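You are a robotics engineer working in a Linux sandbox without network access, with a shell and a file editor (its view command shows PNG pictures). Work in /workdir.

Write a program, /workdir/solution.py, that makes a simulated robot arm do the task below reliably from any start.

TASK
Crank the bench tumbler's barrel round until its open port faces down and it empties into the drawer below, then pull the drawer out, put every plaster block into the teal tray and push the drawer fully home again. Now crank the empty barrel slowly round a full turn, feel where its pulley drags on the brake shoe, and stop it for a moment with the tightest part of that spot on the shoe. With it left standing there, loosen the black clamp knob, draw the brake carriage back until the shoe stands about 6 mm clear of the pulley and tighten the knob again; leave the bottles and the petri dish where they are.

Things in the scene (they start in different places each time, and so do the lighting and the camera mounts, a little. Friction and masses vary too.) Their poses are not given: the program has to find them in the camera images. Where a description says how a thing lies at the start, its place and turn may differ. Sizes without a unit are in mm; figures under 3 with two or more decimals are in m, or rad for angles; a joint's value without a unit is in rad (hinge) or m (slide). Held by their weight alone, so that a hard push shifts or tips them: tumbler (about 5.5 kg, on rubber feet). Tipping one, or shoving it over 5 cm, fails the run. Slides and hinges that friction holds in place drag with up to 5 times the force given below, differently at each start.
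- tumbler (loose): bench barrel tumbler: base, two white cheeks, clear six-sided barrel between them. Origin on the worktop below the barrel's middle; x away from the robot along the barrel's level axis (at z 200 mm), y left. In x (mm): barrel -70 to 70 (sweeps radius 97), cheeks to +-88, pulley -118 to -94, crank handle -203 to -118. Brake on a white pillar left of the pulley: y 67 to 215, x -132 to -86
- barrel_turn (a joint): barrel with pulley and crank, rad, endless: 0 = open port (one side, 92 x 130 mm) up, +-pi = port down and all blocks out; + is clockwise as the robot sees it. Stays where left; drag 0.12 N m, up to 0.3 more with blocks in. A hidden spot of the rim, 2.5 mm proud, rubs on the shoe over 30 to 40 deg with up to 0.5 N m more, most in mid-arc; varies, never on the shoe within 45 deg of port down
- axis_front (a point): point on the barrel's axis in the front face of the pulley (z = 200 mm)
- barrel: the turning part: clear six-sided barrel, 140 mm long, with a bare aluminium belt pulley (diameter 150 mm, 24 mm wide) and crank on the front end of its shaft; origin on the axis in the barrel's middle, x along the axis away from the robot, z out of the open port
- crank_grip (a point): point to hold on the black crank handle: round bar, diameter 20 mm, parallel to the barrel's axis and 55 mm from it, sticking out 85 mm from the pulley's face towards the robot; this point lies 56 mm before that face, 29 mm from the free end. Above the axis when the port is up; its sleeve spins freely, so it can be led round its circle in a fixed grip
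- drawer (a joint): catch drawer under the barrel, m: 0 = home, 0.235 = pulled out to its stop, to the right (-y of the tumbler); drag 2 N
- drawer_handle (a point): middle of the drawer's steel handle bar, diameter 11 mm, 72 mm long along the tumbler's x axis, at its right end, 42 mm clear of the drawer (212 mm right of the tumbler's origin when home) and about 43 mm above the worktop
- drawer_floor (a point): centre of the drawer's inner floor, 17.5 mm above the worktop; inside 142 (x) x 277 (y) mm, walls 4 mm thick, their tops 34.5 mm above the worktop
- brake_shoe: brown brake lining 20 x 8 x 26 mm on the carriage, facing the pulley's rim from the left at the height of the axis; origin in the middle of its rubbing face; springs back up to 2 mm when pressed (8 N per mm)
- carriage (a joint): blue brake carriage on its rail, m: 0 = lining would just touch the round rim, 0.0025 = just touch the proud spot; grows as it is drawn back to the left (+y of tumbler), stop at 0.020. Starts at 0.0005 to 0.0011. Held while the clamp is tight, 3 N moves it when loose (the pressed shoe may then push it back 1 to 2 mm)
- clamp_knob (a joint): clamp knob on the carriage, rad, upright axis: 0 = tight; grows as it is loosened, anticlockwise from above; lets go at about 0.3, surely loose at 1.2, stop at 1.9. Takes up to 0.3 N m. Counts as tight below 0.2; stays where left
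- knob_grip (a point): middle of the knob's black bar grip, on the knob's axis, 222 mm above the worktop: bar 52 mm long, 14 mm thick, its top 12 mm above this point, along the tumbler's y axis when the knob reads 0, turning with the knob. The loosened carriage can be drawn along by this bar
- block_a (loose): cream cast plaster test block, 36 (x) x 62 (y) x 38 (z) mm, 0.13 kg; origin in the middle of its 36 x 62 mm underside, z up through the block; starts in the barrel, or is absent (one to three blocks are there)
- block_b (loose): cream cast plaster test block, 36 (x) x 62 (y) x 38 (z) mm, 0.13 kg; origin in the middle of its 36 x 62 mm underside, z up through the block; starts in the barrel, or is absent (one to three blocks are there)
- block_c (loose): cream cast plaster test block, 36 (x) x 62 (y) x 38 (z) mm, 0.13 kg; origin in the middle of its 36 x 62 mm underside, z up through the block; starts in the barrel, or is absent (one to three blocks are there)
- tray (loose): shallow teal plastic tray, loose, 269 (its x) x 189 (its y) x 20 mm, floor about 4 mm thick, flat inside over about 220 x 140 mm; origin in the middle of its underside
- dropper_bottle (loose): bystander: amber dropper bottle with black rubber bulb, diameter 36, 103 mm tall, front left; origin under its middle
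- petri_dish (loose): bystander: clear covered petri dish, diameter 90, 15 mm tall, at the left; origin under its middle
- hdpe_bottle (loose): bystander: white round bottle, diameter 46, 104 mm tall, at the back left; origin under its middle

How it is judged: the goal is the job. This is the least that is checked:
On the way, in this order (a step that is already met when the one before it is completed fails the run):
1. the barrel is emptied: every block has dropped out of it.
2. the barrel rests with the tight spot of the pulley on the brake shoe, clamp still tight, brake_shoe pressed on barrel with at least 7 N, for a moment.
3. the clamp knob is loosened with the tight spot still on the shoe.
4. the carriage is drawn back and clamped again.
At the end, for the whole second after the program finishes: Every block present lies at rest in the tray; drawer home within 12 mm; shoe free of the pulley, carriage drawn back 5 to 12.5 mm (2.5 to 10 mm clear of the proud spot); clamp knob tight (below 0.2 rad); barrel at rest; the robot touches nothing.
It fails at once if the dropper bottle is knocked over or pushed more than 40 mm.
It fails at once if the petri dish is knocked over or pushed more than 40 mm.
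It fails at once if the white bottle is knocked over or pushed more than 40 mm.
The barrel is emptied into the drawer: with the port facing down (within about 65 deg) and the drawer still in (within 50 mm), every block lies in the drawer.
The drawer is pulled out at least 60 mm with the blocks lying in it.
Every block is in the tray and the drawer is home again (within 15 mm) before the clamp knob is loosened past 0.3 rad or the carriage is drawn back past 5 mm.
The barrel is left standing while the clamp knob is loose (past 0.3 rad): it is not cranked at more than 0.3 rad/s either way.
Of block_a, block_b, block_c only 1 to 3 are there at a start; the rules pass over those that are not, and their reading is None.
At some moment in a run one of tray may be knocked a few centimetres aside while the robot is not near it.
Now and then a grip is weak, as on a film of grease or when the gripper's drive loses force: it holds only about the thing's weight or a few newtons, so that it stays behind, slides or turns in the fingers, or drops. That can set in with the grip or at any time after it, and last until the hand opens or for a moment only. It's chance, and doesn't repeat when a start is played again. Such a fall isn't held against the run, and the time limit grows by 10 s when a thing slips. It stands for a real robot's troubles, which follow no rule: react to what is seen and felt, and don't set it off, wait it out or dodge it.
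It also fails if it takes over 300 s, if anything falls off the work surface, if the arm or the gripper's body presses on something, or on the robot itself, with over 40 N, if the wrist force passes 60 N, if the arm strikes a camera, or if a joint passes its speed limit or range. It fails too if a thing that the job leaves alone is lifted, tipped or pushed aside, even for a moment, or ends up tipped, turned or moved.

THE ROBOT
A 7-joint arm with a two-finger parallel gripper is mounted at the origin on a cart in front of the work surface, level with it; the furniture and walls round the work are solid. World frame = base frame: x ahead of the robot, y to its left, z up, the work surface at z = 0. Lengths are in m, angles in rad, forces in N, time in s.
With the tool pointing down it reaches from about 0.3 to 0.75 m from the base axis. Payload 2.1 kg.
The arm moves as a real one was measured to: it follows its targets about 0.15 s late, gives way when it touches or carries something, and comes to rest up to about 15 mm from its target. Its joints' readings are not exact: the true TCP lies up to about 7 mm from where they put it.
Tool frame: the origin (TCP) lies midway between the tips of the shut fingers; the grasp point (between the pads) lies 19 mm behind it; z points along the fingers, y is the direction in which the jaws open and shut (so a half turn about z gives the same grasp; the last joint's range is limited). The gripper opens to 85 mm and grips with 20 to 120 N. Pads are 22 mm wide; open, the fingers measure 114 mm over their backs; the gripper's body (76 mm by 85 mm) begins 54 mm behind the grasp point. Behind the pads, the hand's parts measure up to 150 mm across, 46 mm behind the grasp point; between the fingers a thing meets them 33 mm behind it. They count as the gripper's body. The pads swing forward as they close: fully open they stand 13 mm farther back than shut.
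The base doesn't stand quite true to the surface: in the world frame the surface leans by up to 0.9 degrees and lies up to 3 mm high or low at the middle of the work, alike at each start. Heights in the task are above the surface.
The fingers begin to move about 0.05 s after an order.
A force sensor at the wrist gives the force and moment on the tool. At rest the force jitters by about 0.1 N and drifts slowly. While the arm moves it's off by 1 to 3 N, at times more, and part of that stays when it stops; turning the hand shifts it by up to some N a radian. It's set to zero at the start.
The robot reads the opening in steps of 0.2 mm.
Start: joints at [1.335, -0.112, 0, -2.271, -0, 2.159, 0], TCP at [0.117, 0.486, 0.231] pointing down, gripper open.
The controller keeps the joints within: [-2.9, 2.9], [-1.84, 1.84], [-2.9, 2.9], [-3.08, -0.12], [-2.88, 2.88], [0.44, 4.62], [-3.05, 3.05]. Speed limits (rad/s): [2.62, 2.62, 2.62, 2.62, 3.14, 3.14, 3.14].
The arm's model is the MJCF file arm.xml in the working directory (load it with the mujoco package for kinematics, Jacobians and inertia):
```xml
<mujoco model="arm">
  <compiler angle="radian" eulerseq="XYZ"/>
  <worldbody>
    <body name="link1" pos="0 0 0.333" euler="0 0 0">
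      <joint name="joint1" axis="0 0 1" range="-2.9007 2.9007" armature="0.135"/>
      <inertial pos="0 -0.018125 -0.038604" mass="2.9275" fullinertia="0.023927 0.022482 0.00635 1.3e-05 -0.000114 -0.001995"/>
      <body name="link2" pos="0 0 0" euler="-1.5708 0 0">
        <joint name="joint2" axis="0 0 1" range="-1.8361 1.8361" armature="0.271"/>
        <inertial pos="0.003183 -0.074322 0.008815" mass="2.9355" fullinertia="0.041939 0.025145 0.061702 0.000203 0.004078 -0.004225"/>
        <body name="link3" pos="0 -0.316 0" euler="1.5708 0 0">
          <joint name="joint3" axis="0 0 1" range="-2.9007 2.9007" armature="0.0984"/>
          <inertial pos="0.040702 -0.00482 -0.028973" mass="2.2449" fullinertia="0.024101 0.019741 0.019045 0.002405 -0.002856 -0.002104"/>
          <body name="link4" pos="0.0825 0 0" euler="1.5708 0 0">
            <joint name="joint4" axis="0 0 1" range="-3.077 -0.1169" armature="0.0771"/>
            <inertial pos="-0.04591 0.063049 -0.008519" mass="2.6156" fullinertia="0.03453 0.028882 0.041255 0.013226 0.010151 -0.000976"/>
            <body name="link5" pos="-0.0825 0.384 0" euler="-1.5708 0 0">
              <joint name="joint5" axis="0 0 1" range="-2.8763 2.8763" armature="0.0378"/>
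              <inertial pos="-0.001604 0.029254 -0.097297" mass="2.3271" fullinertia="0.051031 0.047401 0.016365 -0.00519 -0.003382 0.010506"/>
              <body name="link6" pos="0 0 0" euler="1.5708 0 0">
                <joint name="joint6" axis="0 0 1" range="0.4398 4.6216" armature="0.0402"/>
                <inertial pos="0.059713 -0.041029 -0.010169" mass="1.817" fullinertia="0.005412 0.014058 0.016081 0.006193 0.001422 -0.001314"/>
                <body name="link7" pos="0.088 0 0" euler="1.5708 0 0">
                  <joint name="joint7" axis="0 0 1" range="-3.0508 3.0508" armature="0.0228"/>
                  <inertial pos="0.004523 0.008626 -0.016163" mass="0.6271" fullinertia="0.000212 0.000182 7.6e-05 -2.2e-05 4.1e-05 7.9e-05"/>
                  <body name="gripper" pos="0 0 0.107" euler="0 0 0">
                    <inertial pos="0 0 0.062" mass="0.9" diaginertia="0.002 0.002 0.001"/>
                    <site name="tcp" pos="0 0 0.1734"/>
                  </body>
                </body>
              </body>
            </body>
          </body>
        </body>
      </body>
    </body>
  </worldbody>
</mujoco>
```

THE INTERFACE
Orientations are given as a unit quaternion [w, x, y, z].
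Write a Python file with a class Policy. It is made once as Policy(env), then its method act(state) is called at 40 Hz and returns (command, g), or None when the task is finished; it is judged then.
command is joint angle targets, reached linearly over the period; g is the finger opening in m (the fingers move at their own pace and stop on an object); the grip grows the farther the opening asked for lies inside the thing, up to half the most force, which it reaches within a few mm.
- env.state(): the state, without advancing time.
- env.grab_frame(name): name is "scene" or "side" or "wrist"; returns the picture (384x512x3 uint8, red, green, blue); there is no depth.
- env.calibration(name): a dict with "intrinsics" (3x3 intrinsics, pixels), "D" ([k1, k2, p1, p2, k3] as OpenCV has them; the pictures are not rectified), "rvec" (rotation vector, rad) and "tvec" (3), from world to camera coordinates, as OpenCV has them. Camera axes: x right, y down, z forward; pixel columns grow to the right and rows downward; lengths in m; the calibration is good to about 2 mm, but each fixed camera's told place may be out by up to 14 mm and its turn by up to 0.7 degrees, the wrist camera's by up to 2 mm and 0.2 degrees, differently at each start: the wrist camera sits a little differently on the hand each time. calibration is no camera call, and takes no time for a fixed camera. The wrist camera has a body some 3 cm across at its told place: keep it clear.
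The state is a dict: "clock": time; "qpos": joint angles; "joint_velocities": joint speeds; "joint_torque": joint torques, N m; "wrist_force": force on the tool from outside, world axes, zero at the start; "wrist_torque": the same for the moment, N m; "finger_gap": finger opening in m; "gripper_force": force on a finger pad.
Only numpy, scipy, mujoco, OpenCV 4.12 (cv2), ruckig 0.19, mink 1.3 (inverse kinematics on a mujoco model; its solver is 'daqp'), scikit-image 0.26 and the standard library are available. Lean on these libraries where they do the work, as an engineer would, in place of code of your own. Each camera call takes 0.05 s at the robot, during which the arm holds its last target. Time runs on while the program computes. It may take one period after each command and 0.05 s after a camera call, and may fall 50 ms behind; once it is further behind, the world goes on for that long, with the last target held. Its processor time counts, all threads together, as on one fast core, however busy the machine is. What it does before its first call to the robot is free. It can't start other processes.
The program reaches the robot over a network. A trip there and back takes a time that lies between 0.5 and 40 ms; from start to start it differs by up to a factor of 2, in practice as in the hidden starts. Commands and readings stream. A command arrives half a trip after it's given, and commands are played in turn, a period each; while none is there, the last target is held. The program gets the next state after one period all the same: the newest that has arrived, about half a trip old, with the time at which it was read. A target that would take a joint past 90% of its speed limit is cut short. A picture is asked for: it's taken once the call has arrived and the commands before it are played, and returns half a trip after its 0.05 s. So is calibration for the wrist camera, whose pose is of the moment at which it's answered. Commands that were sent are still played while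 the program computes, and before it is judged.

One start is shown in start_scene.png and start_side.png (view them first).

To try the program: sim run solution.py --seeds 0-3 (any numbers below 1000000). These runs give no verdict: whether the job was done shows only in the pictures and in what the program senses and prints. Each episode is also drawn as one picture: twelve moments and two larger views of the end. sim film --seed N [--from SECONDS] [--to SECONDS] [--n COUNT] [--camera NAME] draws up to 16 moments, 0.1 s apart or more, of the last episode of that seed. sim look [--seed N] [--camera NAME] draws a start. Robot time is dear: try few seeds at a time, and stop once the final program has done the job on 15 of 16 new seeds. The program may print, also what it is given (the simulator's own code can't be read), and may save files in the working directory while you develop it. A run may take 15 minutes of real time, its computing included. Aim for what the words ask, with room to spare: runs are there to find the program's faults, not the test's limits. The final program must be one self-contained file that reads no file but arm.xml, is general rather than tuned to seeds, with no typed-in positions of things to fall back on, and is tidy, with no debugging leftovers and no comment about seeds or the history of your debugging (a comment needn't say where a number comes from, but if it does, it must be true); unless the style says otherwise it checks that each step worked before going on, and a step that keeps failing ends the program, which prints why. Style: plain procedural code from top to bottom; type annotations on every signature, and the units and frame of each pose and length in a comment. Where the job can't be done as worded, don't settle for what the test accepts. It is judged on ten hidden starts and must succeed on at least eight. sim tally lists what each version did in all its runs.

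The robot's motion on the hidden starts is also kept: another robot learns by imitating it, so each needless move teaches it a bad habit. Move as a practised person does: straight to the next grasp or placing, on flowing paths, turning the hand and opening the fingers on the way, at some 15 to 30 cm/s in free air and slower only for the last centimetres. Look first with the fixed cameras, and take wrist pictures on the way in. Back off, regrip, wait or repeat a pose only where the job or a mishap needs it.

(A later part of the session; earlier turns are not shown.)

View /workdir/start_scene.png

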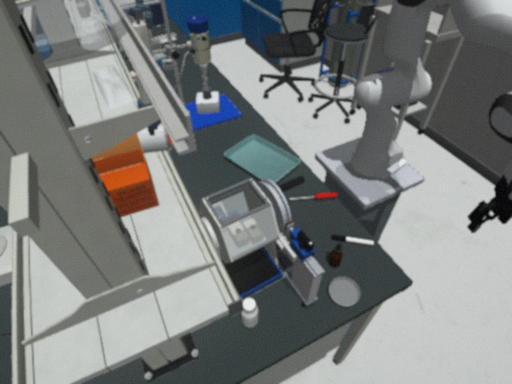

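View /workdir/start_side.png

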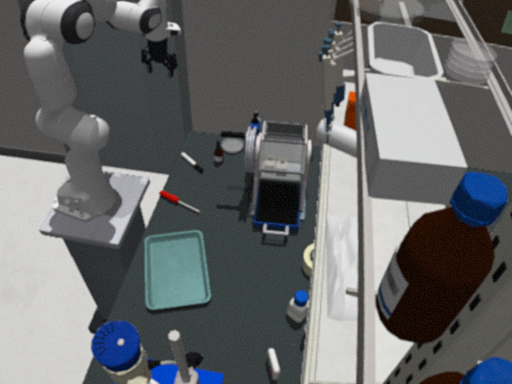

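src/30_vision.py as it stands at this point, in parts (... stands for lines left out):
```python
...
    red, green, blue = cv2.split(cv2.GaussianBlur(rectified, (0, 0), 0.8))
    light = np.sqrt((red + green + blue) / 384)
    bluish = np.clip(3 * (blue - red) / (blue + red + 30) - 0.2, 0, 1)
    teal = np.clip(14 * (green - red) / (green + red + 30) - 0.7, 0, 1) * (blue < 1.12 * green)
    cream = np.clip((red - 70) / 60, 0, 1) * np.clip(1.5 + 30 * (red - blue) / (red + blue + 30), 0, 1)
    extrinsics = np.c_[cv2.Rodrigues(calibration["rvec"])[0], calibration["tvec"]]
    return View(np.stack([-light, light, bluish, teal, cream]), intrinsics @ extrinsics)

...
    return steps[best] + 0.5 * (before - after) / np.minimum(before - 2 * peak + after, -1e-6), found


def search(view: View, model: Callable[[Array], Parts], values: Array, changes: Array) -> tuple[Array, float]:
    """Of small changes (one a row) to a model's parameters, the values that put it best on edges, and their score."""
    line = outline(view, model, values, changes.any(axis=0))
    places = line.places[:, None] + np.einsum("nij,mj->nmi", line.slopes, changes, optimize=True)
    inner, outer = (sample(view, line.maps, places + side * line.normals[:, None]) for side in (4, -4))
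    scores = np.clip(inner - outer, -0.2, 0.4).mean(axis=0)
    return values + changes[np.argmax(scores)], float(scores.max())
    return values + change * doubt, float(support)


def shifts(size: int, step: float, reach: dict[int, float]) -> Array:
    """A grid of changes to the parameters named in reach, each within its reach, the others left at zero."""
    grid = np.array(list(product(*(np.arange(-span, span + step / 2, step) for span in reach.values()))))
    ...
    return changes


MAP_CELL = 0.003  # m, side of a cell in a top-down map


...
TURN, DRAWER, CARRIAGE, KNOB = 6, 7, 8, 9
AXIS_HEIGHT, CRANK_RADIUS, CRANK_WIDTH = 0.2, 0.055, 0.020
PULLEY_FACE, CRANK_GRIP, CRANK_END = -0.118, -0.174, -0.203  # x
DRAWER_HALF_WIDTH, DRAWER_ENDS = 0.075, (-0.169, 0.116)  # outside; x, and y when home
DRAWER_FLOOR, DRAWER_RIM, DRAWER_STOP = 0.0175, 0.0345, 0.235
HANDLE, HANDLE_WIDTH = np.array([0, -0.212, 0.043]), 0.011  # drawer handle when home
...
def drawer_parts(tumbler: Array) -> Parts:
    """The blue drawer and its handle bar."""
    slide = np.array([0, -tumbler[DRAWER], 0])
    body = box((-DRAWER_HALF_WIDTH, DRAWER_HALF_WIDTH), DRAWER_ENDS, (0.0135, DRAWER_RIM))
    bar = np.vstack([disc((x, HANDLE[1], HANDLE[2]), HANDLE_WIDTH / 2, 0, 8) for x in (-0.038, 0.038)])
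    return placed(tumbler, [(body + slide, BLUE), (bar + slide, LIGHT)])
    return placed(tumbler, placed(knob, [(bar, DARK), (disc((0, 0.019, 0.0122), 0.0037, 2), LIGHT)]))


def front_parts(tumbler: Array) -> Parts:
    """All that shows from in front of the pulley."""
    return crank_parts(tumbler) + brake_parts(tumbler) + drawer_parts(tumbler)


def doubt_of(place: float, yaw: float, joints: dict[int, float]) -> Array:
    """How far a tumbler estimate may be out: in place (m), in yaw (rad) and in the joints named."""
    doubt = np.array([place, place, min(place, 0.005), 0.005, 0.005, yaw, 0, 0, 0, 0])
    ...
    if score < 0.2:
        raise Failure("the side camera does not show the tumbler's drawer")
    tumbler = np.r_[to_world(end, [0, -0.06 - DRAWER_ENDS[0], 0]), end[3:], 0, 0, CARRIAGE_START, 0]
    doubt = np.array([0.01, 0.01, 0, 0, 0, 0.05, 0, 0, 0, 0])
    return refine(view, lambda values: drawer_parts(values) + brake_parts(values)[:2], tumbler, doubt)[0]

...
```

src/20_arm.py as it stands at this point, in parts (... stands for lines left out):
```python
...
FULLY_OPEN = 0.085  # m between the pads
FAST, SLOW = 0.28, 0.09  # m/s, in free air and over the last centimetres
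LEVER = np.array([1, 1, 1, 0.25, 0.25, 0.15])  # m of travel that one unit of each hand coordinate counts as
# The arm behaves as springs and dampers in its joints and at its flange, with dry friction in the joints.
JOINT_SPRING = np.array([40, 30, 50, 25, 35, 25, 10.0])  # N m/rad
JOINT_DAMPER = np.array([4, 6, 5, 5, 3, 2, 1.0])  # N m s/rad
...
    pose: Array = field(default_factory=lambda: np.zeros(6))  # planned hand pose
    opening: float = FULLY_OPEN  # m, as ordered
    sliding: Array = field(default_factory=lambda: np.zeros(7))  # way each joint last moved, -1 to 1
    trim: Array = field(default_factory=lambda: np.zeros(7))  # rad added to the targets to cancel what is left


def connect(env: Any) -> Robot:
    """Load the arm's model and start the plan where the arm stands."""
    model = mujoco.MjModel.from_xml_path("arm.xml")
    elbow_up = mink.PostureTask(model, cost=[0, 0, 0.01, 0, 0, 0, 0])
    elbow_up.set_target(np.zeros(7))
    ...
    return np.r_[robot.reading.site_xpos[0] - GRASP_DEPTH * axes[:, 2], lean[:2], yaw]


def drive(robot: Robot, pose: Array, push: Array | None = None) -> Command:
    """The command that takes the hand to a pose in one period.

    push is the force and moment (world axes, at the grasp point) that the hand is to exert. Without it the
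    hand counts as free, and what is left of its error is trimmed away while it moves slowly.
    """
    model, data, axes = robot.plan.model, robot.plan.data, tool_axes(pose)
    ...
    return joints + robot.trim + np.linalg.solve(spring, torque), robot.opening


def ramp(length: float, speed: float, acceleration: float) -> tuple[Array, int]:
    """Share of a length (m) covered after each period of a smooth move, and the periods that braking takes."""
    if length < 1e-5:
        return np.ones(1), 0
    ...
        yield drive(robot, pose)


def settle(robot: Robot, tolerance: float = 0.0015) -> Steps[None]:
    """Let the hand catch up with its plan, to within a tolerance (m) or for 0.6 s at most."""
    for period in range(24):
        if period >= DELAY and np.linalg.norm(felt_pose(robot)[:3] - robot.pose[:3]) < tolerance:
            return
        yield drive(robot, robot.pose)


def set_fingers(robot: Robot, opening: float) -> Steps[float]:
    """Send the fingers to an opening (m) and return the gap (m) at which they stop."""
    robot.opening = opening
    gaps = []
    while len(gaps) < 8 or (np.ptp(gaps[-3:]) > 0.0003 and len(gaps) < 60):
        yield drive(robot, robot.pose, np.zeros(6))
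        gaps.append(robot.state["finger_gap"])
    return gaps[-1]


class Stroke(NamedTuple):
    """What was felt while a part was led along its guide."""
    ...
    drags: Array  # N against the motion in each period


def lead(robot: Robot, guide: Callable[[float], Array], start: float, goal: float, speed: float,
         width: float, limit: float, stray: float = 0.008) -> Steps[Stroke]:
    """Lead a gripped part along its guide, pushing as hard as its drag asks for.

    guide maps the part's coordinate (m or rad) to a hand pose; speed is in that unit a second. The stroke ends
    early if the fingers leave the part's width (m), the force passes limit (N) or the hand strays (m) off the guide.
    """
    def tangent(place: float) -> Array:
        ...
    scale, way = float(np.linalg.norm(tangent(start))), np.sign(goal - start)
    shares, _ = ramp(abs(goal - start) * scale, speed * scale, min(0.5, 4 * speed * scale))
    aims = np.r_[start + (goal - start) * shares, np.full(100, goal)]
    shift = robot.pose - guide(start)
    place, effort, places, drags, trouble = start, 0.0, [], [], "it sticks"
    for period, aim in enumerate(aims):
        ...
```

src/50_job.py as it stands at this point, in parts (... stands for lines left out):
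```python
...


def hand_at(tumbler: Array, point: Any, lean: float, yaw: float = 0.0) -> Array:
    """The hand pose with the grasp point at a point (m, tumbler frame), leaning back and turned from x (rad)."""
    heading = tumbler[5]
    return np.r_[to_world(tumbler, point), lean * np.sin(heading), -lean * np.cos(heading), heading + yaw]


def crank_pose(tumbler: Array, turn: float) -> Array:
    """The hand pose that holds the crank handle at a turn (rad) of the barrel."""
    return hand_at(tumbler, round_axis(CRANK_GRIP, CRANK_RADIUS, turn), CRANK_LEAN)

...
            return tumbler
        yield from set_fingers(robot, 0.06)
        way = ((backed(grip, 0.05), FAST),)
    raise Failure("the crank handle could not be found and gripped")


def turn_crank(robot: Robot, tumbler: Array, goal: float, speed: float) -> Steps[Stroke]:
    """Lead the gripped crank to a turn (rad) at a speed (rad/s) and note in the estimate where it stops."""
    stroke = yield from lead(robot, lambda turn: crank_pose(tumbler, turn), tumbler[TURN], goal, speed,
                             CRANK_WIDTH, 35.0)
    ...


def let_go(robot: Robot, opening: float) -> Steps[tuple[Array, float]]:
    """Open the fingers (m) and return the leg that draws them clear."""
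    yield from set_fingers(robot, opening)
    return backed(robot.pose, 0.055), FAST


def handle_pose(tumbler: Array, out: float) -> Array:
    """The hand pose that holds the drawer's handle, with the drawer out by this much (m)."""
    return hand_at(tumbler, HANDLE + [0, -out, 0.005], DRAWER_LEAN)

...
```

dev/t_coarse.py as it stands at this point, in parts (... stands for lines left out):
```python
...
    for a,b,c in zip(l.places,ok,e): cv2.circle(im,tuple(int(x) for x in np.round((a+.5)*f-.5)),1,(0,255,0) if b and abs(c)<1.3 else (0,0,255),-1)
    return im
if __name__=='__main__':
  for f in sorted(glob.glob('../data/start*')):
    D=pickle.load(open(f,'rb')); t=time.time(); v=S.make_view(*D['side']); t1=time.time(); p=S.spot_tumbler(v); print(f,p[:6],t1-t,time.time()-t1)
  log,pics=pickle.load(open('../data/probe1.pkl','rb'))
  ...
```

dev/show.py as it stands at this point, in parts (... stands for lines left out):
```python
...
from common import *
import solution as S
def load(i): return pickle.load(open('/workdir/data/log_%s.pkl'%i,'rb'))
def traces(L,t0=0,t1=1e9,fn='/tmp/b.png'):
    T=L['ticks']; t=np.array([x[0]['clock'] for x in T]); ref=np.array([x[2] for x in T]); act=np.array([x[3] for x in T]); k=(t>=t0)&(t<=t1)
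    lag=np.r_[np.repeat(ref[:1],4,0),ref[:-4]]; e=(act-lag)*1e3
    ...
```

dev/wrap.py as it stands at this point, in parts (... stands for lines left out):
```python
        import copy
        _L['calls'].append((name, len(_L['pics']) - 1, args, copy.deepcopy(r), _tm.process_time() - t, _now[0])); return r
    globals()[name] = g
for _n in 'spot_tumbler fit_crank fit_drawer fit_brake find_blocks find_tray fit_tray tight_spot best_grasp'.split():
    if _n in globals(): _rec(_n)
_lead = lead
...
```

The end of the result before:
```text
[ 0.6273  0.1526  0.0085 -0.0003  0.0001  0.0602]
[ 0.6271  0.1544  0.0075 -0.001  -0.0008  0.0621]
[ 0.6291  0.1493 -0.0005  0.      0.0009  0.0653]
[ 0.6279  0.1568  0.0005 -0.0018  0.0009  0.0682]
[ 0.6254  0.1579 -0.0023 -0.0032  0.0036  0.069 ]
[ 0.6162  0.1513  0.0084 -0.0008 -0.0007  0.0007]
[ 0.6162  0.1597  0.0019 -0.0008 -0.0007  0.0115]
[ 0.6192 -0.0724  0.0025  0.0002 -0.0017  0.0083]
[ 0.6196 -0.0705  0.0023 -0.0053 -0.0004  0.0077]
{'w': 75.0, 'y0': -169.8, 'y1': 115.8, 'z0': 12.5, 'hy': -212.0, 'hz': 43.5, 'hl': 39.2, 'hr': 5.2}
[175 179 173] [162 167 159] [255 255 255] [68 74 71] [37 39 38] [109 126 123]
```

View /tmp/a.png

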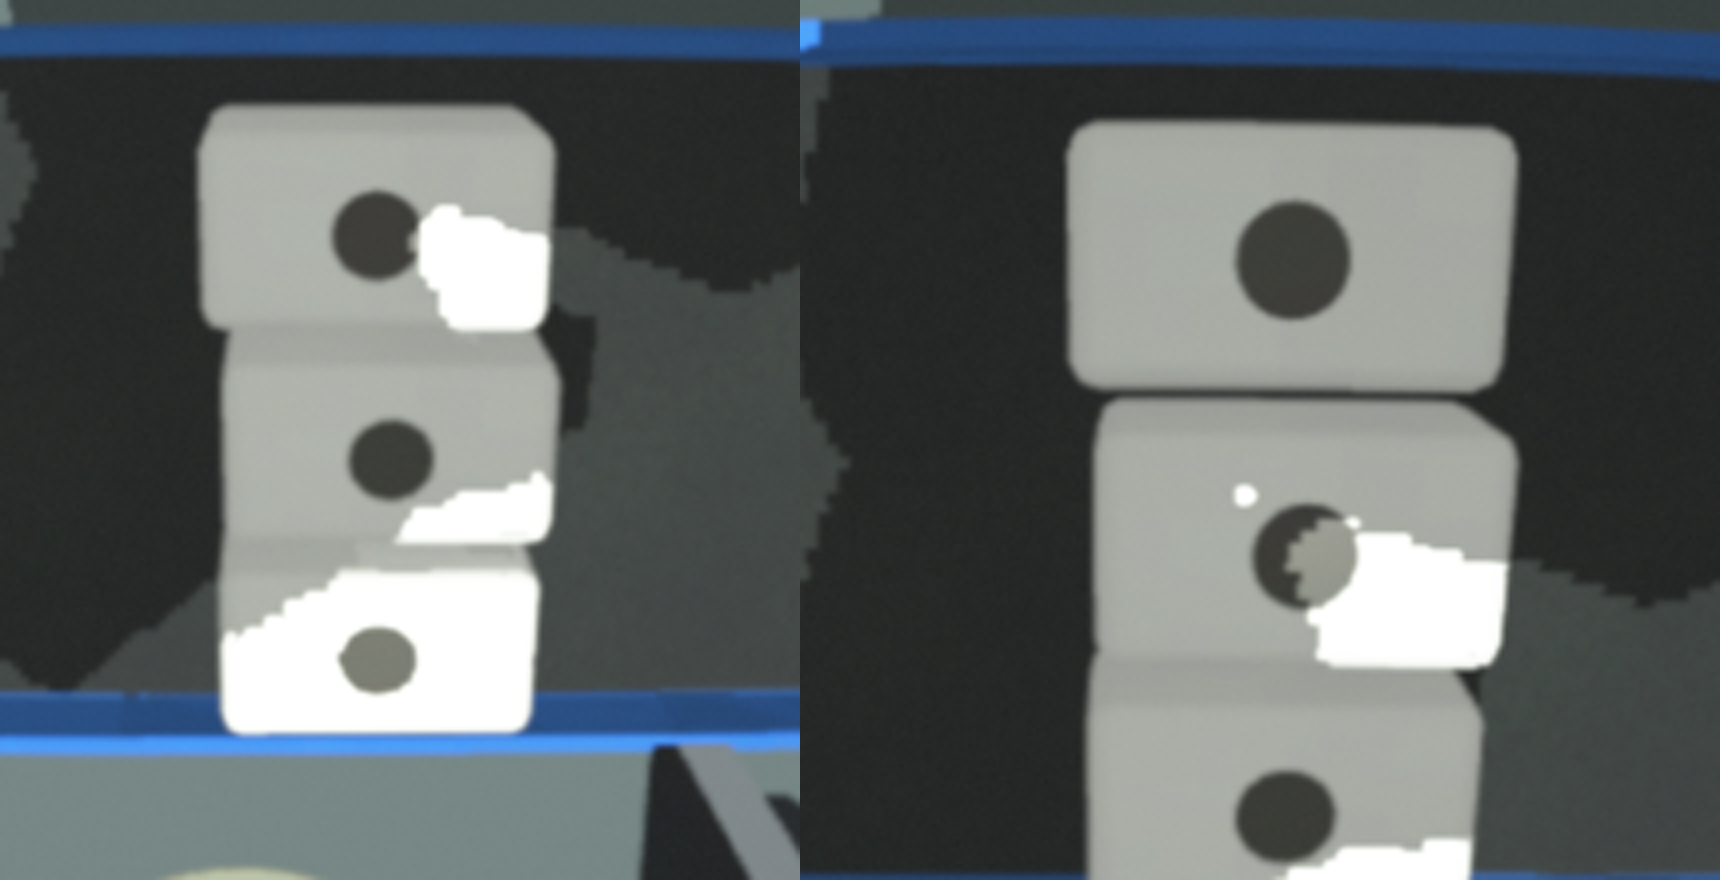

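```bash
cd /workdir; python - <<'E'
import re
p='src/30_vision.py'; s=open(p).read()
a=s.index('def shifts('); b=s.index('MAP_CELL =')
s=s[:a]+'''def shifts(size: int, spans: dict[int, tuple[float, float]]) -> Array:
    """A grid of changes to size parameters: those named in spans by (reach, step), the others not at all."""
    axes = [step * np.arange(-round(reach / step), round(reach / step) + 1) for reach, step in spans.values()]
    changes = np.zeros((np.prod([len(axis) for axis in axes]), size))
    changes[:, list(spans)] = list(product(*axes))
    return changes


'''+s[b:]
s=s.replace('''    teal = np.clip(14 * (green - red) / (green + red + 30) - 0.7, 0, 1) * (blue < 1.12 * green)
    cream = np.clip((red - 70) / 60, 0, 1) * np.clip(1.5 + 30 * (red - blue) / (red + blue + 30), 0, 1)
''','''    coolness = (green + blue - 2 * red) / (green + blue + 2 * red + 60)
    teal = np.clip(16 * coolness - 0.9, 0, 1) * (blue < 1.12 * green)
    cream = np.clip((red - 75) / 60, 0, 1) * np.clip(1.7 - 40 * coolness, 0, 1)
''')
s=s.replace("(-0.169, 0.116)","(-0.170, 0.1155)").replace("(0.0135, DRAWER_RIM)","(0.0128, DRAWER_RIM)")
a=s.index('def front_parts('); b=s.index('def doubt_of')
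s=s[:a]+'''def blue_parts(tumbler: Array) -> Parts:
    """The drawer and the carriage, by which the tumbler is first found."""
    return [(corners, kind) for corners, kind in drawer_parts(tumbler) + brake_parts(tumbler) if kind == BLUE]


def front_parts(tumbler: Array) -> Parts:
    """All that shows from in front of the pulley."""
    return crank_parts(tumbler) + brake_parts(tumbler) + drawer_parts(tumbler)


def clamp_parts(tumbler: Array) -> Parts:
    """All that shows from above the knob."""
    return knob_parts(tumbler) + brake_parts(tumbler)[:2]


'''+s[b:]
a=s.index('    doubt = np.array([0.01, 0.01, 0, 0, 0, 0.05')
s=s[:a]+'''    return search(view, blue_parts, tumbler, shifts(10, {0: (0.03, 0.003), 1: (0.006, 0.003), 5: (0.16, 0.02)}), 2)[0]


def best_angle(view: View, model: Callable[[Array], Parts], tumbler: Array, joint: int, angles: Array) -> Array:
    """The estimate with a hinge at that one of the angles (rad) which fits a view best."""
    nudges = shifts(10, {0: (0.003, 0.003), 1: (0.006, 0.003)})
    trials = (np.r_[tumbler[:joint], angle, tumbler[joint + 1:]] for angle in angles)
    return max((search(view, model, trial, nudges) for trial in trials), key=lambda found: found[1])[0]


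def fit_crank(view: View, tumbler: Array, rough: bool) -> tuple[Array, float]:
    """The tumbler and its crank's angle from a wrist view of the front, and how much of the crank fits."""
    if rough:
        tumbler, _ = search(view, blue_parts, tumbler, shifts(10, {0: (0.04, 0.004), 1: (0.04, 0.004), 5: (0.12, 0.03)}))
        tumbler, _ = refine(view, blue_parts, tumbler, doubt_of(0.01, 0.04, {}), (10, 6, 4))
    tumbler = best_angle(view, crank_parts, tumbler, TURN, tumbler[TURN] + np.arange(-np.pi, np.pi, np.pi / 21))
    tumbler, _ = refine(view, front_parts, tumbler, doubt_of(0.005, 0.02, {TURN: 0.1}))
    return refine(view, crank_parts, tumbler, doubt_of(0.001, 0.002, {TURN: 0.03}), (3,))


def fit_drawer(view: View, tumbler: Array, reach: float) -> tuple[Array, float]:
    """The tumbler from a wrist view of the drawer, which may have slid by reach (m), and how much of it fits."""
    def body(values: Array) -> Parts:
        return drawer_parts(values)[:1]

    moved, _ = search(view, body, tumbler, shifts(10, {0: (0.01, 0.002), DRAWER: (reach, 0.002)}))
    moved, _ = refine(view, body, moved, doubt_of(0.004, 0.01, {DRAWER: reach}), (8, 5))
    return refine(view, drawer_parts, moved, doubt_of(0.002, 0.005, {DRAWER: 0.004}), (3, 3))


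def fit_clamp(view: View, tumbler: Array, touched: bool) -> tuple[Array, float]:
    """The brake from a wrist view above it, and how much of it fits.

    While the clamp is untouched its parts tell where the tumbler is; afterwards they tell how the carriage has moved.
    """
    sideways = {CARRIAGE: (0.02, 0.002)} if touched else {0: (0.012, 0.002), 1: (0.012, 0.002)}
    tumbler, _ = search(view, lambda values: brake_parts(values)[:2], tumbler, shifts(10, sideways))
    turned = best_angle(view, knob_parts, tumbler, KNOB, np.arange(-0.1, 2.0, 0.1))[KNOB]
    doubt = doubt_of(0.0001, 0.001, {CARRIAGE: 0.005, KNOB: 0.1}) if touched else doubt_of(0.003, 0.005, {KNOB: 0.1})
    return refine(view, clamp_parts, np.r_[tumbler[:KNOB], turned], doubt)


'''
s=s.replace('''values: Array, changes: Array) -> tuple[Array, float]:
    """Of small changes (one a row) to a model's parameters, the values that put it best on edges, and their score."""''','''values: Array, changes: Array,
           slack: float = 4) -> tuple[Array, float]:
    """Of small changes (one a row) to a model's parameters, the values that put it best on edges, and their score.

    An edge counts if it lies within slack pixels.
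    """''').replace("for side in (4, -4)","for side in (slack, -slack)")
open(p,'w').write(s)

p='src/20_arm.py'; s=open(p).read()
s=s.replace('''

def connect(''','''    tare: Array = field(default_factory=lambda: np.zeros(6))  # wrist force (N) and moment (N m) of the free hand


def connect(''').replace("left\n\n    tare","left\n    tare").replace("what is left    tare","what is left\n    tare")
s=s.replace('''def drive(''','''def felt_load(robot: Robot) -> Array:
    """Force (N) and moment (N m) on the hand from outside, world axes."""
    return np.r_[robot.state["wrist_force"], robot.state["wrist_torque"]] - robot.tare


def drive(''')
s=s.replace('''def settle(robot: Robot, tolerance: float = 0.0015) -> Steps[None]:
    """Let the hand catch up with its plan, to within a tolerance (m) or for 0.6 s at most."""
    for period in range(24):
        if period >= DELAY and np.linalg.norm(felt_pose(robot)[:3] - robot.pose[:3]) < tolerance:
            return
        yield drive(robot, robot.pose)
''','''def settle(robot: Robot, tolerance: float = 0.0015) -> Steps[None]:
    """Let the free hand catch up with its plan, to a tolerance (m) or for 0.6 s at most, and zero the load on it."""
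    loads = []
    while len(loads) < DELAY or (len(loads) < 24 and np.linalg.norm((felt_pose(robot) - robot.pose)[:3]) > tolerance):
        yield drive(robot, robot.pose)
        loads.append(felt_load(robot))
    robot.tare = robot.tare + np.mean(loads[-3:], axis=0)


def reach_in(robot: Robot, *legs: tuple[Array, float], limit: float = 12.0) -> Steps[bool]:
    """Move along legs like move, but stop and give way at a force above limit (N); tell whether the way was free."""
    for pose in np.vstack([route(robot.pose, legs), [legs[-1][0]] * 2]):
        if np.linalg.norm(felt_load(robot)[:3]) > limit:
            yield from move(robot, (felt_pose(robot), FAST))
            return False
        yield drive(robot, pose)
    return True
''')
a=s.index('    shift = robot.pose - guide(start)')
s=s[:a]+'''    shift, width = robot.pose - guide(start), robot.state["finger_gap"]  # shift: how the guide is bent to the part
    place, effort, places, drags, trouble = start, 0.0, [], [], "it sticks"
    for period, aim in enumerate(aims):
        offset, along = (felt_pose(robot) - guide(place)) * LEVER, tangent(place) / scale
        aside = (offset - offset @ along * along) * [1, 1, 1, 0, 0, 0]
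        place += offset @ along / scale
        load = felt_load(robot) / LEVER
        places.append(place)
        drags.append(-way * load @ along)
        if abs(robot.state["finger_gap"] - width) > 0.003:
            trouble = "the grip gave way"
            break
        if np.linalg.norm(load[:3]) > limit:
            trouble = "it takes too much force"
            break
        if np.linalg.norm(aside) > stray:
            trouble = "it slid in the fingers"
            break
        if period >= len(shares) and way * (goal - place) * scale < 0.0004:
            trouble = ""
            break
        lag = (aims[max(period - DELAY, 0)] - place) * scale
        effort = np.clip(effort + PERIOD * EFFORT_GAIN * lag, -limit, limit)
        shift += (0.7 * aside - shift) * PERIOD / 0.25
        yield drive(robot, guide(aim) + shift, effort * tangent(aim) / scale * LEVER)
    pose, push = robot.pose, effort * tangent(place) / scale * LEVER
    for share in np.linspace(0, 1, 6)[1:]:
        yield drive(robot, pose + share * (guide(place) + aside - pose), (1 - share) * push)
    return Stroke(trouble, np.array(places), np.array(drags))


'''
s=s.replace('''speed: float,
         width: float, limit: float, stray: float = 0.008)''','''speed: float,
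         limit: float, stray: float)''').replace("the fingers leave the part's width (m), the force","the finger gap changes, the force")
s=s.replace('''# The arm behaves''','''EFFORT_GAIN = 2500  # N/s more push for each m that a led part lags
# The arm behaves''')
open(p,'w').write(s)
E
cat > src/40_blocks.py <<'E'
# ---------------------------------------------------------------- the blocks and the tray

# A block's pose is that of its middle, with y along its length. Its 36 and 38 mm sides are both taken as 37 mm.
BLOCK_HALF = np.array([0.0185, 0.031, 0.0185])
CORNER_SIGNS = box((-1, 1), (-1, 1), (-1, 1))
BLOCK_CORNERS = np.vstack([CORNER_SIGNS * (BLOCK_HALF - 0.002 * (1 - axis)) for axis in np.eye(3)])  # edges chamfered
BLOCK_EDGES = np.unique(np.vstack([CORNER_SIGNS * (BLOCK_HALF - 0.001) * (1 - axis * (1 - share))
                                   for axis in np.eye(3) for share in (0.27, 0.8)]), axis=0)  # points along the edges
TRAY_HALF, TRAY_FLAT_HALF = np.array([0.1345, 0.0945]), np.array([0.11, 0.07])  # tray frame
TRAY_FLOOR, TRAY_RIM = 0.004, 0.02


class Box(NamedTuple):
    """An obstacle."""
    pose: Array  # of its middle
    half: Array  # half sizes, m, its own frame


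def distance_to(obstacle: Box, points: Array) -> Array:
    """Signed distances (m) from a box to world points."""
    beyond = np.abs(to_body(obstacle.pose, points)) - obstacle.half
    return np.linalg.norm(np.maximum(beyond, 0), axis=-1) + np.minimum(beyond.max(axis=-1), 0)


def slab(pose: Array, x: tuple[float, float], y: tuple[float, float], top: float) -> Box:
    """The box with these extents (m) that stands on the x-y plane of a body's frame."""
    low, high = np.array([x[0], y[0], 0]), np.array([x[1], y[1], top])
    return Box(np.r_[to_world(pose, (low + high) / 2), pose[3:6]], (high - low) / 2)


def walls(pose: Array, x: tuple[float, float], y: tuple[float, float], thickness: float, top: float) -> list[Box]:
    """The four walls of a bin with these outer extents (m, its own frame)."""
    return [slab(pose, (x[0], x[0] + thickness), y, top), slab(pose, (x[1] - thickness, x[1]), y, top),
            slab(pose, x, (y[0], y[0] + thickness), top), slab(pose, x, (y[1] - thickness, y[1]), top)]


def drawer_extent(tumbler: Array) -> tuple[tuple[float, float], tuple[float, float]]:
    """The drawer's outer x and y extents (m, tumbler frame) as it stands."""
    return (-DRAWER_HALF_WIDTH, DRAWER_HALF_WIDTH), (DRAWER_ENDS[0] - tumbler[DRAWER], DRAWER_ENDS[1] - tumbler[DRAWER])


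def fixtures(tumbler: Array, tray: Array) -> list[Box]:
    """What the fingers must keep clear of round the blocks: drawer walls, handle, barrel and tray rim."""
    x, y = drawer_extent(tumbler)
    return [*walls(tumbler, x, y, 0.004, DRAWER_RIM), slab(tumbler, (-0.042, 0.042), (y[0] - 0.048, y[0]), 0.049),
            slab(tumbler, (-0.12, 0.09), (-0.097, 0.097), 0.3),
            *walls(tray, (-TRAY_HALF[0], TRAY_HALF[0]), (-TRAY_HALF[1], TRAY_HALF[1]), 0.015, TRAY_RIM)]


def floor_under(points: Array, tumbler: Array, tray: Array) -> Array:
    """World height (m) of the drawer's floor, the tray's floor or the worktop under world points."""
    local, (x, y) = to_body(tumbler, points), drawer_extent(tumbler)
    in_drawer = (np.abs(local[..., 0]) < x[1]) & (local[..., 1] > y[0]) & (local[..., 1] < y[1])
    in_tray = np.all(np.abs(to_body(tray, points)[..., :2]) < TRAY_HALF, axis=-1)
    return points[..., 2] - local[..., 2] + np.where(in_drawer, DRAWER_FLOOR, TRAY_FLOOR * in_tray)


def block_parts(block: Array, start: Array) -> Parts:
    """A block at a position (m) and turned from the axes start by a rotation vector (rad), world frame."""
    return [(BLOCK_CORNERS @ (cv2.Rodrigues(block[3:])[0] @ start).T + block[:3], CREAM)]


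def paint(shape: tuple[int, ...], corners: Array) -> Array:
    """A mask of the convex hull of some pixel places."""
    return cv2.fillConvexPoly(np.zeros(shape, np.uint8), cv2.convexHull(np.round(corners).astype(np.int32)), 1)


def find_blocks(view: View, region: Array, tumbler: Array, tray: Array) -> list[tuple[Array, float]]:
    """Blocks that explain the cream patches over a region (corners, m, world), and the share of each outline seen."""
    shape = view.maps.shape[1:]
    cream = cv2.morphologyEx((view.maps[CREAM] > 0.5).astype(np.uint8), cv2.MORPH_OPEN, np.ones((5, 5), np.uint8))
    contours, _ = cv2.findContours(cream, cv2.RETR_EXTERNAL, cv2.CHAIN_APPROX_SIMPLE)
    mask = cv2.drawContours(np.zeros(shape, np.uint8), contours, -1, 1, cv2.FILLED)
    depth = cv2.distanceTransform(mask, cv2.DIST_L2, 5) - cv2.distanceTransform(1 - mask, cv2.DIST_L2, 5)  # pixels
    view = View(np.tile(np.clip(0.5 + depth / 4, 0, 1), (len(view.maps), 1, 1)), view.projection)

    def read(image: Array, points: Array) -> Array:
        u, v = np.moveaxis(pixels(view, points).astype(np.float32), -1, 0)
        return cv2.remap(image, u, v, cv2.INTER_LINEAR, borderMode=cv2.BORDER_REPLICATE)

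    low, high = region.min(axis=0), region.max(axis=0)
    spots = np.array(list(product(np.arange(low[0], high[0], 0.003), np.arange(low[1], high[1], 0.003), [low[2]])))
    spots[:, 2] = floor_under(spots, tumbler, tray)
    middle = region.mean(axis=0)
    width = np.linalg.norm(np.diff(pixels(view, middle + [[0, 0, 0], [0, 2 * BLOCK_HALF[0], 0]]), axis=0))  # pixels
    raised = (spots + [0, 0, 0.025])[None]
    over = read(paint(shape, pixels(view, region)).astype(np.float32), raised)[0] > 0.5
    spots = spots[over & (read(depth, raised)[0] > 0.36 * width)]
    if not len(spots):
        return []

    # Try a block lying and standing, at every yaw, on every spot.
    lying = [Rotation.from_euler("z", yaw).as_matrix() for yaw in np.arange(0, np.pi, np.pi / 24)]
    standing = [Rotation.from_euler("xz", [np.pi / 2, yaw]).as_matrix() for yaw in np.arange(0, np.pi / 2, np.pi / 16)]
    trials = []
    for axes in lying + standing:
        centres = spots + [0, 0, np.abs(axes[2]) @ BLOCK_HALF]
        inside = read(depth, centres[:, None] + BLOCK_EDGES @ axes.T)
        scores = np.sum(np.exp(-(inside / 3.5) ** 2) - np.clip(-inside - 2.5, 0, 6) / 2, axis=1)
        trials += [(scores[index], centres[index], axes) for index in np.flatnonzero(scores > 0)]
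    if not trials:
        return []
    scores, centres, axes = map(np.array, zip(*trials))
    edges = centres[:, None] + BLOCK_EDGES @ axes.transpose(0, 2, 1)

    # Take the best fit, refine it, rule out what it overlaps, and go on while cream is left unexplained.
    blocks, unexplained = [], mask.astype(np.float32)
    while len(blocks) < 3:
        fresh = read(unexplained, 0.7 * edges + 0.3 * centres[:, None]).mean(axis=1)
        merit = np.where(fresh > 0.4, scores + 8 * fresh, -np.inf)
        best = int(np.argmax(merit))
        if not np.isfinite(merit[best]):
            break
        fit, support = refine(view, lambda values: block_parts(values, axes[best]), np.r_[centres[best], 0, 0, 0],
                              np.array([0.003, 0.003, 0.001, 0.01, 0.01, 0.1]), (5, 3, 3))
        block = np.r_[fit[:3], (Rotation.from_rotvec(fit[3:]) * Rotation.from_matrix(axes[best])).as_euler("xyz")]
        blocks.append((block, support))
        unexplained *= 1 - paint(shape, pixels(view, to_world(block, BLOCK_CORNERS)))
        scores[distance_to(Box(block, BLOCK_HALF), 0.8 * edges + 0.2 * centres[:, None]).min(axis=1) < -0.002] = -np.inf
    return blocks


class Grasp(NamedTuple):
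    """A way to take a block."""
    pose: Array  # hand pose
    width: float  # m of block between the pads
    opening: float  # m on the way in
    block: Array  # the block's pose


def finger_points(opening: float) -> Array:
    """Points (m, tool axes, from the grasp point) that outline both fingers and their knuckles at an opening (m)."""
    tip = GRASP_DEPTH - 0.013 * (opening / FULLY_OPEN) ** 2
    pads = product((-0.011, 0, 0.011), opening / 2 + np.array([0, 0.007, 0.0145]), tip - np.array([0, 0.012, 0.03]))
    knuckles = product((-0.018, 0, 0.018), (opening / 2 + 0.01, 0.055, 0.07), (-0.035, -0.05))
    one = np.array([*pads, *knuckles])
    return np.vstack([one, one * [1, -1, 1]])


def best_grasp(robot: Robot, blocks: list[Array], others: list[Box], tumbler: Array, tray: Array) -> Grasp:
    """The grasp from above, on any of the blocks, that leaves the fingers most room and turns the hand least."""
    options = []
    for index, block in enumerate(blocks):
        obstacles = others + [Box(other, BLOCK_HALF) for other in blocks[:index] + blocks[index + 1:]]
        axes = body_axes(block)
        top = block[2] + np.abs(axes[2]) @ BLOCK_HALF
        floor = float(floor_under(block[:3], tumbler, tray))
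        for side in np.flatnonzero(np.abs(axes[2]) < 0.6):
            jaws, width = axes[:, side], 2 * BLOCK_HALF[side]
            yaw = wrapped(np.arctan2(-jaws[0], jaws[1]), np.pi)
            across = np.array([np.cos(yaw), np.sin(yaw), 0])
            lean = 0.15 * np.array([across[0] * across[1], -across[0] ** 2])  # towards the robot, in the pads' plane
            for margin, depth, slide in product((0.011, 0.006), (0.028, 0.018), (0, -0.006, 0.006)):
                opening = min(width + 2 * margin, FULLY_OPEN)
                height = max(top - depth, floor + 0.006) + GRASP_DEPTH - 0.013 * (width / FULLY_OPEN) ** 2
                pose = np.r_[block[:2] + slide * across[:2], height, lean, yaw]
                fingers = pose[:3] + finger_points(opening) @ tool_axes(pose).T
                room = min(min(distance_to(obstacle, fingers).min() for obstacle in obstacles), margin, 0.008)
                merit = (room + 0.15 * depth - 0.3 * abs(slide) + 0.1 * top + 0.01 * opening - 0.05 * abs(jaws[2])
                         - 0.002 * abs(yaw - robot.pose[5]))
                options.append((merit, Grasp(pose, width, opening, block)))
    return max(options, key=lambda option: option[0])[1]


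def tray_parts(tray: Array) -> Parts:
    """The tray: its rim, with rounded corners, over its smaller underside."""
    rim = np.vstack([disc((*(sign * (TRAY_HALF - 0.02)), TRAY_RIM - 0.001), 0.02, 2) for sign in CORNER_SIGNS[::2, :2]])
    return placed(tray, [(rim, TEAL)])


def find_tray(view: View, last: Array | None) -> Array:
    """The tray's pose as the side camera has it, sought first near where it was last seen."""
    def plate(x: Array, y: Array) -> Array:
        depth = np.minimum(TRAY_HALF[0] - np.abs(x), TRAY_HALF[1] - np.abs(y))  # m inside the rim
        inner, outer = (depth > 0) & (depth < 0.03), (depth < 0) & (depth > -0.015)
        return inner / inner.sum() - outer / outer.sum()

    doubt = np.array([0.01, 0.01, 0, 0, 0, 0.1])
    if last is not None:
        tray, support = refine(view, tray_parts, last, doubt, (5, 3))
        if support > 0.6:
            return tray
    rough, _ = match_from_above(view, view.maps[TEAL], TRAY_RIM, plate, 0.185, np.arange(0, np.pi, np.pi / 20))
    tray, support = refine(view, tray_parts, rough, doubt)
    if support < 0.3:
        raise Failure("the side camera does not show the tray")
    return tray


def free_place(view: View, tray: Array) -> Array:
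    """Where (m, tray frame) a block that lies along the tray's y has bare floor round it, far end first."""
    left = np.sign(body_axes(tray)[1, 0]) or 1.0  # the end of the tray's x that is farther from the side camera
    places = np.array([(left * x, y, TRAY_FLOOR) for x in np.arange(0.068, -0.07, -0.004) for y in (0, -0.015, 0.015)])
    patch = np.array(list(product(np.linspace(-0.036, 0.036, 19), np.linspace(-0.04, 0.04, 11), [0])))
    bare = sample(view, np.full(len(places), TEAL), pixels(view, to_world(tray, places[:, None] + patch))) > 0.35
    closeness = np.exp(-(patch[:, 0] / 0.03) ** 2)
    return places[np.argmin(np.round(~bare @ closeness / 2))]


E
cat > src/50_job.py <<'E'
# ---------------------------------------------------------------- the job

ATTEMPTS = 4  # tries at any one step
LEAN = 0.2  # rad that the wrist leans towards the robot at crank and drawer, clear of the pulley and the shelves
CARRY_HEIGHT = 0.125  # m above the worktop for the grasp point with a block in hand
DRAWER_OUT = 0.225  # m
KNOB_LOOSE = np.pi / 2  # rad
SHOE_GAP = 0.006  # m to be left between the shoe and the proud spot
Leg = tuple[Array, float]  # hand pose, m/s


def hand_at(tumbler: Array, point: Any, lean: float, yaw: float = 0.0) -> Array:
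    """The hand pose with the grasp point at a point (m, tumbler frame), leaning back and turned from x (rad)."""
    heading = tumbler[5]
    return np.r_[to_world(tumbler, point), lean * np.sin(heading), -lean * np.cos(heading), heading + yaw]


def raised(pose: Array, height: float) -> Array:
    """The hand pose moved straight up or down to a height (m, world)."""
    return np.r_[pose[:2], height, pose[3:]]


def view_from(robot: Robot, way: list[Leg], pose: Array) -> Steps[View]:
    """Go by way of some legs to a hand pose, opening the fingers, and take a wrist picture there."""
    yield from move(robot, *way, (pose, FAST), opening=FULLY_OPEN)
    yield from settle(robot, 0.004)
    return look(robot, "wrist")


def take(robot: Robot, pose: Array, width: float, opening: float) -> Steps[bool]:
    """Slide the fingers, open by opening (m), over a thing at a hand pose; tell whether they shut on its width (m)."""
    robot.opening = opening
    if not (yield from reach_in(robot, (backed(pose, 0.035), FAST), (pose, SLOW))):
        return False
    yield from settle(robot)
    gap = yield from set_fingers(robot, 0.0)
    return -0.006 < gap - width < 0.004


def let_go(robot: Robot, opening: float) -> Steps[list[Leg]]:
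    """Open the fingers (m) and return the leg that draws them clear."""
    yield from set_fingers(robot, opening)
    return [(backed(robot.pose, 0.055), FAST)]


def crank_pose(tumbler: Array, turn: float) -> Array:
    """The hand pose that holds the crank handle at a turn (rad) of the barrel."""
    return hand_at(tumbler, round_axis(CRANK_GRIP, CRANK_RADIUS, turn), LEAN)


def grip_crank(robot: Robot, tumbler: Array, way: list[Leg], rough: bool) -> Steps[Array]:
    """Look at the crank on the way in, grip it and return the new estimate of the tumbler."""
    for attempt in range(ATTEMPTS):
        _, y, z = round_axis(0, CRANK_RADIUS, tumbler[TURN] if attempt < 2 else 0.0)
        view = yield from view_from(robot, way, hand_at(tumbler, [-0.195 - 0.02 * (attempt % 2), y, z + 0.095], LEAN))
        seen, support = fit_crank(view, tumbler, rough or attempt > 0)
        way = []
        if support > 0.4:
            tumbler = seen
            if (yield from take(robot, crank_pose(tumbler, tumbler[TURN]), CRANK_WIDTH, 0.05)):
                return tumbler
            way = yield from let_go(robot, 0.05)
    raise Failure("the crank handle could not be found and gripped")


def turn_crank(robot: Robot, tumbler: Array, goal: float, speed: float) -> Steps[Stroke]:
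    """Lead the gripped crank to a turn (rad) at a speed (rad/s) and note in the estimate where it stops."""
    stroke = yield from lead(robot, lambda turn: crank_pose(tumbler, turn), tumbler[TURN], goal, speed, 35.0, 0.008)
    tumbler[TURN] = stroke.places[-1]
    return stroke


def empty_barrel(robot: Robot, tumbler: Array) -> Steps[tuple[Array, list[Leg]]]:
    """Crank the port down, clockwise so that the blocks slide out towards the drawer's long end."""
    way = []
    for attempt in range(ATTEMPTS):
        tumbler = yield from grip_crank(robot, tumbler, way, rough=attempt == 0)
        tumbler[TURN] = wrapped(tumbler[TURN] - np.pi / 2) + np.pi / 2
        stroke = yield from turn_crank(robot, tumbler, np.pi, 1.3)
        way = yield from let_go(robot, 0.045)
        if not stroke.trouble:
            return tumbler, way
        print(f"Cranking the port down: {stroke.trouble}.")
    raise Failure("the barrel could not be cranked to port down")


def handle_pose(tumbler: Array, out: float) -> Array:
    """The hand pose that holds the drawer's handle, with the drawer out by this much (m)."""
    return hand_at(tumbler, HANDLE + [0, -out, 0.005], LEAN)


def see_drawer(robot: Robot, tumbler: Array, way: list[Leg], pose: Array) -> Steps[tuple[Array, View]]:
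    """Look at the drawer from a hand pose; return the new estimate of the tumbler and the view."""
    view = yield from view_from(robot, way, pose)
    for reach in (0.014, 0.06):
        seen, support = fit_drawer(view, tumbler, reach)
        if support > 0.3:
            return seen, view
    raise Failure("the drawer is not where it should be")


def slide_drawer(robot: Robot, tumbler: Array, way: list[Leg], goal: float) -> Steps[tuple[Array, list[Leg]]]:
    """Take the drawer by its handle and slide it to goal (m out)."""
    for _ in range(ATTEMPTS):
        tumbler, _ = yield from see_drawer(robot, tumbler, way, backed(handle_pose(tumbler, tumbler[DRAWER]), 0.09))
        trouble = "the fingers missed the handle"
        if (yield from take(robot, handle_pose(tumbler, tumbler[DRAWER]), HANDLE_WIDTH, 0.036)):
            stroke = yield from lead(robot, lambda out: handle_pose(tumbler, out), tumbler[DRAWER], goal, 0.17, 28.0, 0.014)
            tumbler[DRAWER], trouble = stroke.places[-1], stroke.trouble
        way = yield from let_go(robot, 0.036)
        if not trouble:
            return tumbler, way
        print(f"Sliding the drawer: {trouble}.")
    raise Failure("the drawer could not be slid")


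def carry(robot: Robot, legs: list[Leg]) -> Steps[bool]:
    """Move with a block in hand; stop, and tell so, if it is lost."""
    gap, poses = robot.state["finger_gap"], route(robot.pose, tuple(legs))
    for pose in poses:
        if robot.state["finger_gap"] < min(gap - 0.008, 0.028):
            return False
        yield drive(robot, pose)
    return True


def deliver(robot: Robot, grasp: Grasp, place: Array, heading: float) -> Steps[bool]:
    """Carry the gripped block to a place (m, world, on the tray's floor), its length across heading (rad)."""
    axes = body_axes(grasp.block)
    length = axes[:, 1] if abs(axes[2, 1]) < 0.8 else tool_axes(grasp.pose)[:, 1]
    turn = heading + np.pi / 2 - np.arctan2(length[1], length[0])
    yaw = wrapped(grasp.pose[5] + turn, np.pi)
    spin = Rotation.from_euler("z", yaw - grasp.pose[5])
    hold = spin.apply(grasp.pose[:3] - grasp.block[:3]) + [0, 0, np.abs(axes[2]) @ BLOCK_HALF]
    down = np.r_[place + hold, spin.apply([*grasp.pose[3:5], 0])[:2], yaw]
    height = place[2] + CARRY_HEIGHT
    legs = [(raised(grasp.pose, height), FAST), (raised(down, height), FAST), (raised(down, down[2] + 0.02), FAST)]
    if not (yield from carry(robot, legs)):
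        return False
    yield from reach_in(robot, (raised(down, down[2] - 0.004), 0.05), limit=6.0)
    return True


def clear_drawer(robot: Robot, tumbler: Array, way: list[Leg], bias: Array) -> Steps[tuple[Array, list[Leg]]]:
    """Put every block from the open drawer into the tray. bias (m, world) corrects what the side camera tells."""
    seen_tray = find_tray(look(robot, "side"), None)
    for _ in range(3 + 2 * ATTEMPTS):
        above = hand_at(tumbler, [0, -0.03 - tumbler[DRAWER], 0.18], 0.1)
        tumbler, view = yield from see_drawer(robot, tumbler, way, above)
        tray = seen_tray + np.r_[bias, 0, 0, 0]
        region = to_world(tumbler, box(*drawer_extent(tumbler), (DRAWER_FLOOR, DRAWER_RIM)))
        blocks = [block for block, _ in find_blocks(view, region, tumbler, tray)]
        if not blocks:
            return tumbler, []
        grasp = best_grasp(robot, blocks, fixtures(tumbler, tray), tumbler, tray)
        delivered = False
        if (yield from take(robot, grasp.pose, grasp.width, grasp.opening)):
            view = look(robot, "side")
            seen_tray = find_tray(view, seen_tray)
            place = to_world(seen_tray, free_place(view, seen_tray)) + bias
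            delivered = yield from deliver(robot, grasp, place, seen_tray[5])
        yield from set_fingers(robot, min(grasp.width + 0.014, FULLY_OPEN))
        way = [(raised(robot.pose, CARRY_HEIGHT), FAST)]
        if delivered and len(blocks) == 1:
            return tumbler, way
    raise Failure("the blocks could not all be put into the tray")


def tight_spot(stroke: Stroke) -> tuple[float, float, float]:
    """From a full turn: the turn (rad) in the middle of the tight spot, the drag (N) elsewhere and the rise (N) there."""
    order = np.argsort(stroke.places)
    turns = np.arange(stroke.places.min() + 0.1, stroke.places.max() - 0.1, 0.005)
    drags = gaussian_filter1d(np.interp(turns, stroke.places[order], stroke.drags[order]), 10)
    peak = int(np.argmax(gaussian_filter1d(drags, 20)))
    away = np.abs(turns - turns[peak])
    usual = float(np.median(drags[(away > 0.4) & (away < 1.0)]))
    rise = float(drags[away < 0.2].max() - usual)
    weights = np.clip(drags - usual - 0.2 * rise, 0, 0.5 * rise) * (away < 0.45)
    return float(turns @ weights / weights.sum()), usual, rise


def stop_on_tight_spot(robot: Robot, tumbler: Array, way: list[Leg]) -> Steps[tuple[Array, list[Leg]]]:
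    """Feel the drag over one slow turn, crank the short way back to where it peaks and leave the barrel there."""
    for _ in range(ATTEMPTS):
        tumbler = yield from grip_crank(robot, tumbler, way, rough=False)
        stroke = yield from turn_crank(robot, tumbler, tumbler[TURN] + 2 * np.pi, 0.6)
        trouble = stroke.trouble
        if not trouble:
            spot, usual, rise = tight_spot(stroke)
            trouble = "no tight spot was felt" if rise < 2.5 else ""
        if not trouble:
            stroke = yield from turn_crank(robot, tumbler, tumbler[TURN] + wrapped(spot - tumbler[TURN]), 0.7)
            trouble = stroke.trouble
            if not trouble and stroke.drags[np.abs(stroke.places - tumbler[TURN]) < 0.1].max() < usual + 0.5 * rise:
                trouble = "the tight spot was not felt again"
        if not trouble:
            for _ in range(round(0.5 / PERIOD)):
                yield drive(robot, robot.pose, np.zeros(6))
        way = yield from let_go(robot, 0.045)
        if not trouble:
            return tumbler, way
        print(f"Feeling for the tight spot: {trouble}.")
    raise Failure("the barrel could not be stopped on its tight spot")


def knob_pose(tumbler: Array, carriage: float, knob: float) -> Array:
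    """The hand pose that holds the top of the knob's bar, clear of its hub, at a carriage place (m) and turn (rad)."""
    return hand_at(tumbler, KNOB_GRIP + [0, carriage, 0.0115], 0.0, knob - np.pi / 2)


def work_clamp(robot: Robot, tumbler: Array, goal: float) -> Steps[str]:
    """With the knob in hand: loosen it, draw the carriage to goal (m) and tighten it. Returns any trouble."""
    carriage, knob = tumbler[CARRIAGE], tumbler[KNOB]
    if abs(goal - carriage) > 0.0015:
        before = to_body(tumbler, felt_pose(robot)[:3])
        stroke = yield from lead(robot, lambda turn: knob_pose(tumbler, carriage, turn), knob, KNOB_LOOSE, 1.4, 30.0, 0.01)
        if stroke.trouble:
            return stroke.trouble
        knob = stroke.places[-1]
        now = to_body(tumbler, felt_pose(robot)[:3])
        stroke = yield from lead(robot, lambda place: knob_pose(tumbler, place, knob), now[1] - KNOB_GRIP[1], goal, 0.015, 30.0, 0.01)
        print("knob", before, now, to_body(tumbler, felt_pose(robot)[:3]))
        if stroke.trouble:
            return stroke.trouble
        carriage = stroke.places[-1]
    stroke = yield from lead(robot, lambda turn: knob_pose(tumbler, carriage, turn), knob, 0.0, 1.4, 30.0, 0.01)
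    return stroke.trouble


def set_brake(robot: Robot, tumbler: Array, way: list[Leg]) -> Steps[None]:
    """Set the shoe clear of the proud spot, and check by eye that it is and that the knob is tight."""
    goal, above = PROUD + SHOE_GAP, backed(knob_pose(tumbler, 0.004, 0.0), 0.075)
    for attempt in range(ATTEMPTS + 1):
        view = yield from view_from(robot, way, above)
        tumbler, support = fit_clamp(view, tumbler, touched=attempt > 0)
        if support < 0.25:
            raise Failure("the clamp knob is not where it should be")
        if abs(tumbler[CARRIAGE] - goal) < 0.002 and tumbler[KNOB] < 0.12:
            print(f"Done: the shoe stands {1000 * (tumbler[CARRIAGE] - PROUD):.1f} mm clear.")
            return
        if attempt < ATTEMPTS:
            trouble = "the fingers missed the knob"
            if (yield from take(robot, knob_pose(tumbler, tumbler[CARRIAGE], tumbler[KNOB]), KNOB_WIDTH, 0.04)):
                trouble = yield from work_clamp(robot, tumbler, goal)
            if trouble:
                print(f"Setting the brake: {trouble}.")
            way = yield from let_go(robot, 0.04)
    raise Failure("the brake carriage could not be set and clamped")


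def run_job(robot: Robot) -> Steps[None]:
    """The whole job. Each step returns its estimate of the tumbler and the legs that take the hand clear."""
    rough = spot_tumbler(look(robot, "side"))
    front, way = yield from empty_barrel(robot, rough)

    corner = (hand_at(front, [-0.17, -0.19, 0.2], LEAN), FAST)  # round the pulley and the barrel
    side, way = yield from slide_drawer(robot, front, [*way, corner], DRAWER_OUT)
    end = [0, DRAWER_ENDS[0], 0]
    side, way = yield from clear_drawer(robot, side, way, to_world(side, end) - to_world(rough, end))
    side, way = yield from slide_drawer(robot, side, way, -0.006)

    front, way = yield from stop_on_tight_spot(robot, front, [*way, corner])
    over = hand_at(front, [-0.19, to_body(front, robot.pose[:3])[1], 0.31], 0.1)  # above the pulley's rim
    yield from set_brake(robot, front, [(over, FAST)] if over[2] > way[0][0][2] else way)


E
sed -i "s/fit_brake/fit_clamp/; s/ best_grasp'/ best_grasp free_place'/" dev/wrap.py; sh dev/build.sh; cd dev; cat > t2.py <<'E'
from show import *
from t_coarse import draw
import time
ims=[]
for f in sorted(glob.glob('../data/start*')):
    D=pickle.load(open(f,'rb')); v=S.make_view(*D['side']); t=time.time(); p=S.spot_tumbler(v); t1=time.time(); tr=S.find_tray(v,None); t2=time.time(); print(p[[0,1,5]],tr,S.refine(v,S.tray_parts,tr,np.zeros(6)+1e-6,(3,))[1],S.free_place(v,tr),t1-t,t2-t1)
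    ims.append(draw(v,*D['side'],lambda x:S.blue_parts(p)+S.tray_parts(tr),p,3)[300:1100,380:1000])
grid(ims)
M=load('45353'); v=S.make_view(*M['pics'][1][1:3]); t=time.time(); print(S.fit_crank(v,M['calls'][0][3],True),time.time()-t)
L=load('19223'); ims=[]
for i,o in ((2,0),(3,.22),(5,.22)):
    v=S.make_view(*L['pics'][i][1:3]); p=L['calls'][1][3][0].copy(); p[7]=o; t=time.time(); p,s=S.fit_drawer(v,p,.014); print(p,s,time.time()-t)
    reg=S.to_world(p,S.box(*S.drawer_extent(p),(.0175,.0345))); t=time.time(); B=S.find_blocks(v,reg,p,tr); print(B,time.time()-t)
    ims.append(draw(v,*L['pics'][i][1:3],lambda x:S.drawer_parts(p)+[(S.to_world(b,S.BLOCK_CORNERS),S.CREAM) for b,_ in B],p))
    if i==3:
        r=type('r',(),dict(pose=np.zeros(6))); t=time.time(); print(S.best_grasp(r,[b for b,_ in B],S.fixtures(p,tr),p,tr),time.time()-t)
ims.append(cv2.resize(cv2.cvtColor((v.maps[S.CREAM]*255).astype(np.uint8),cv2.COLOR_GRAY2BGR),None,fx=2,fy=2))
grid(ims,'/tmp/b.png',2)
E
python t2.py
```

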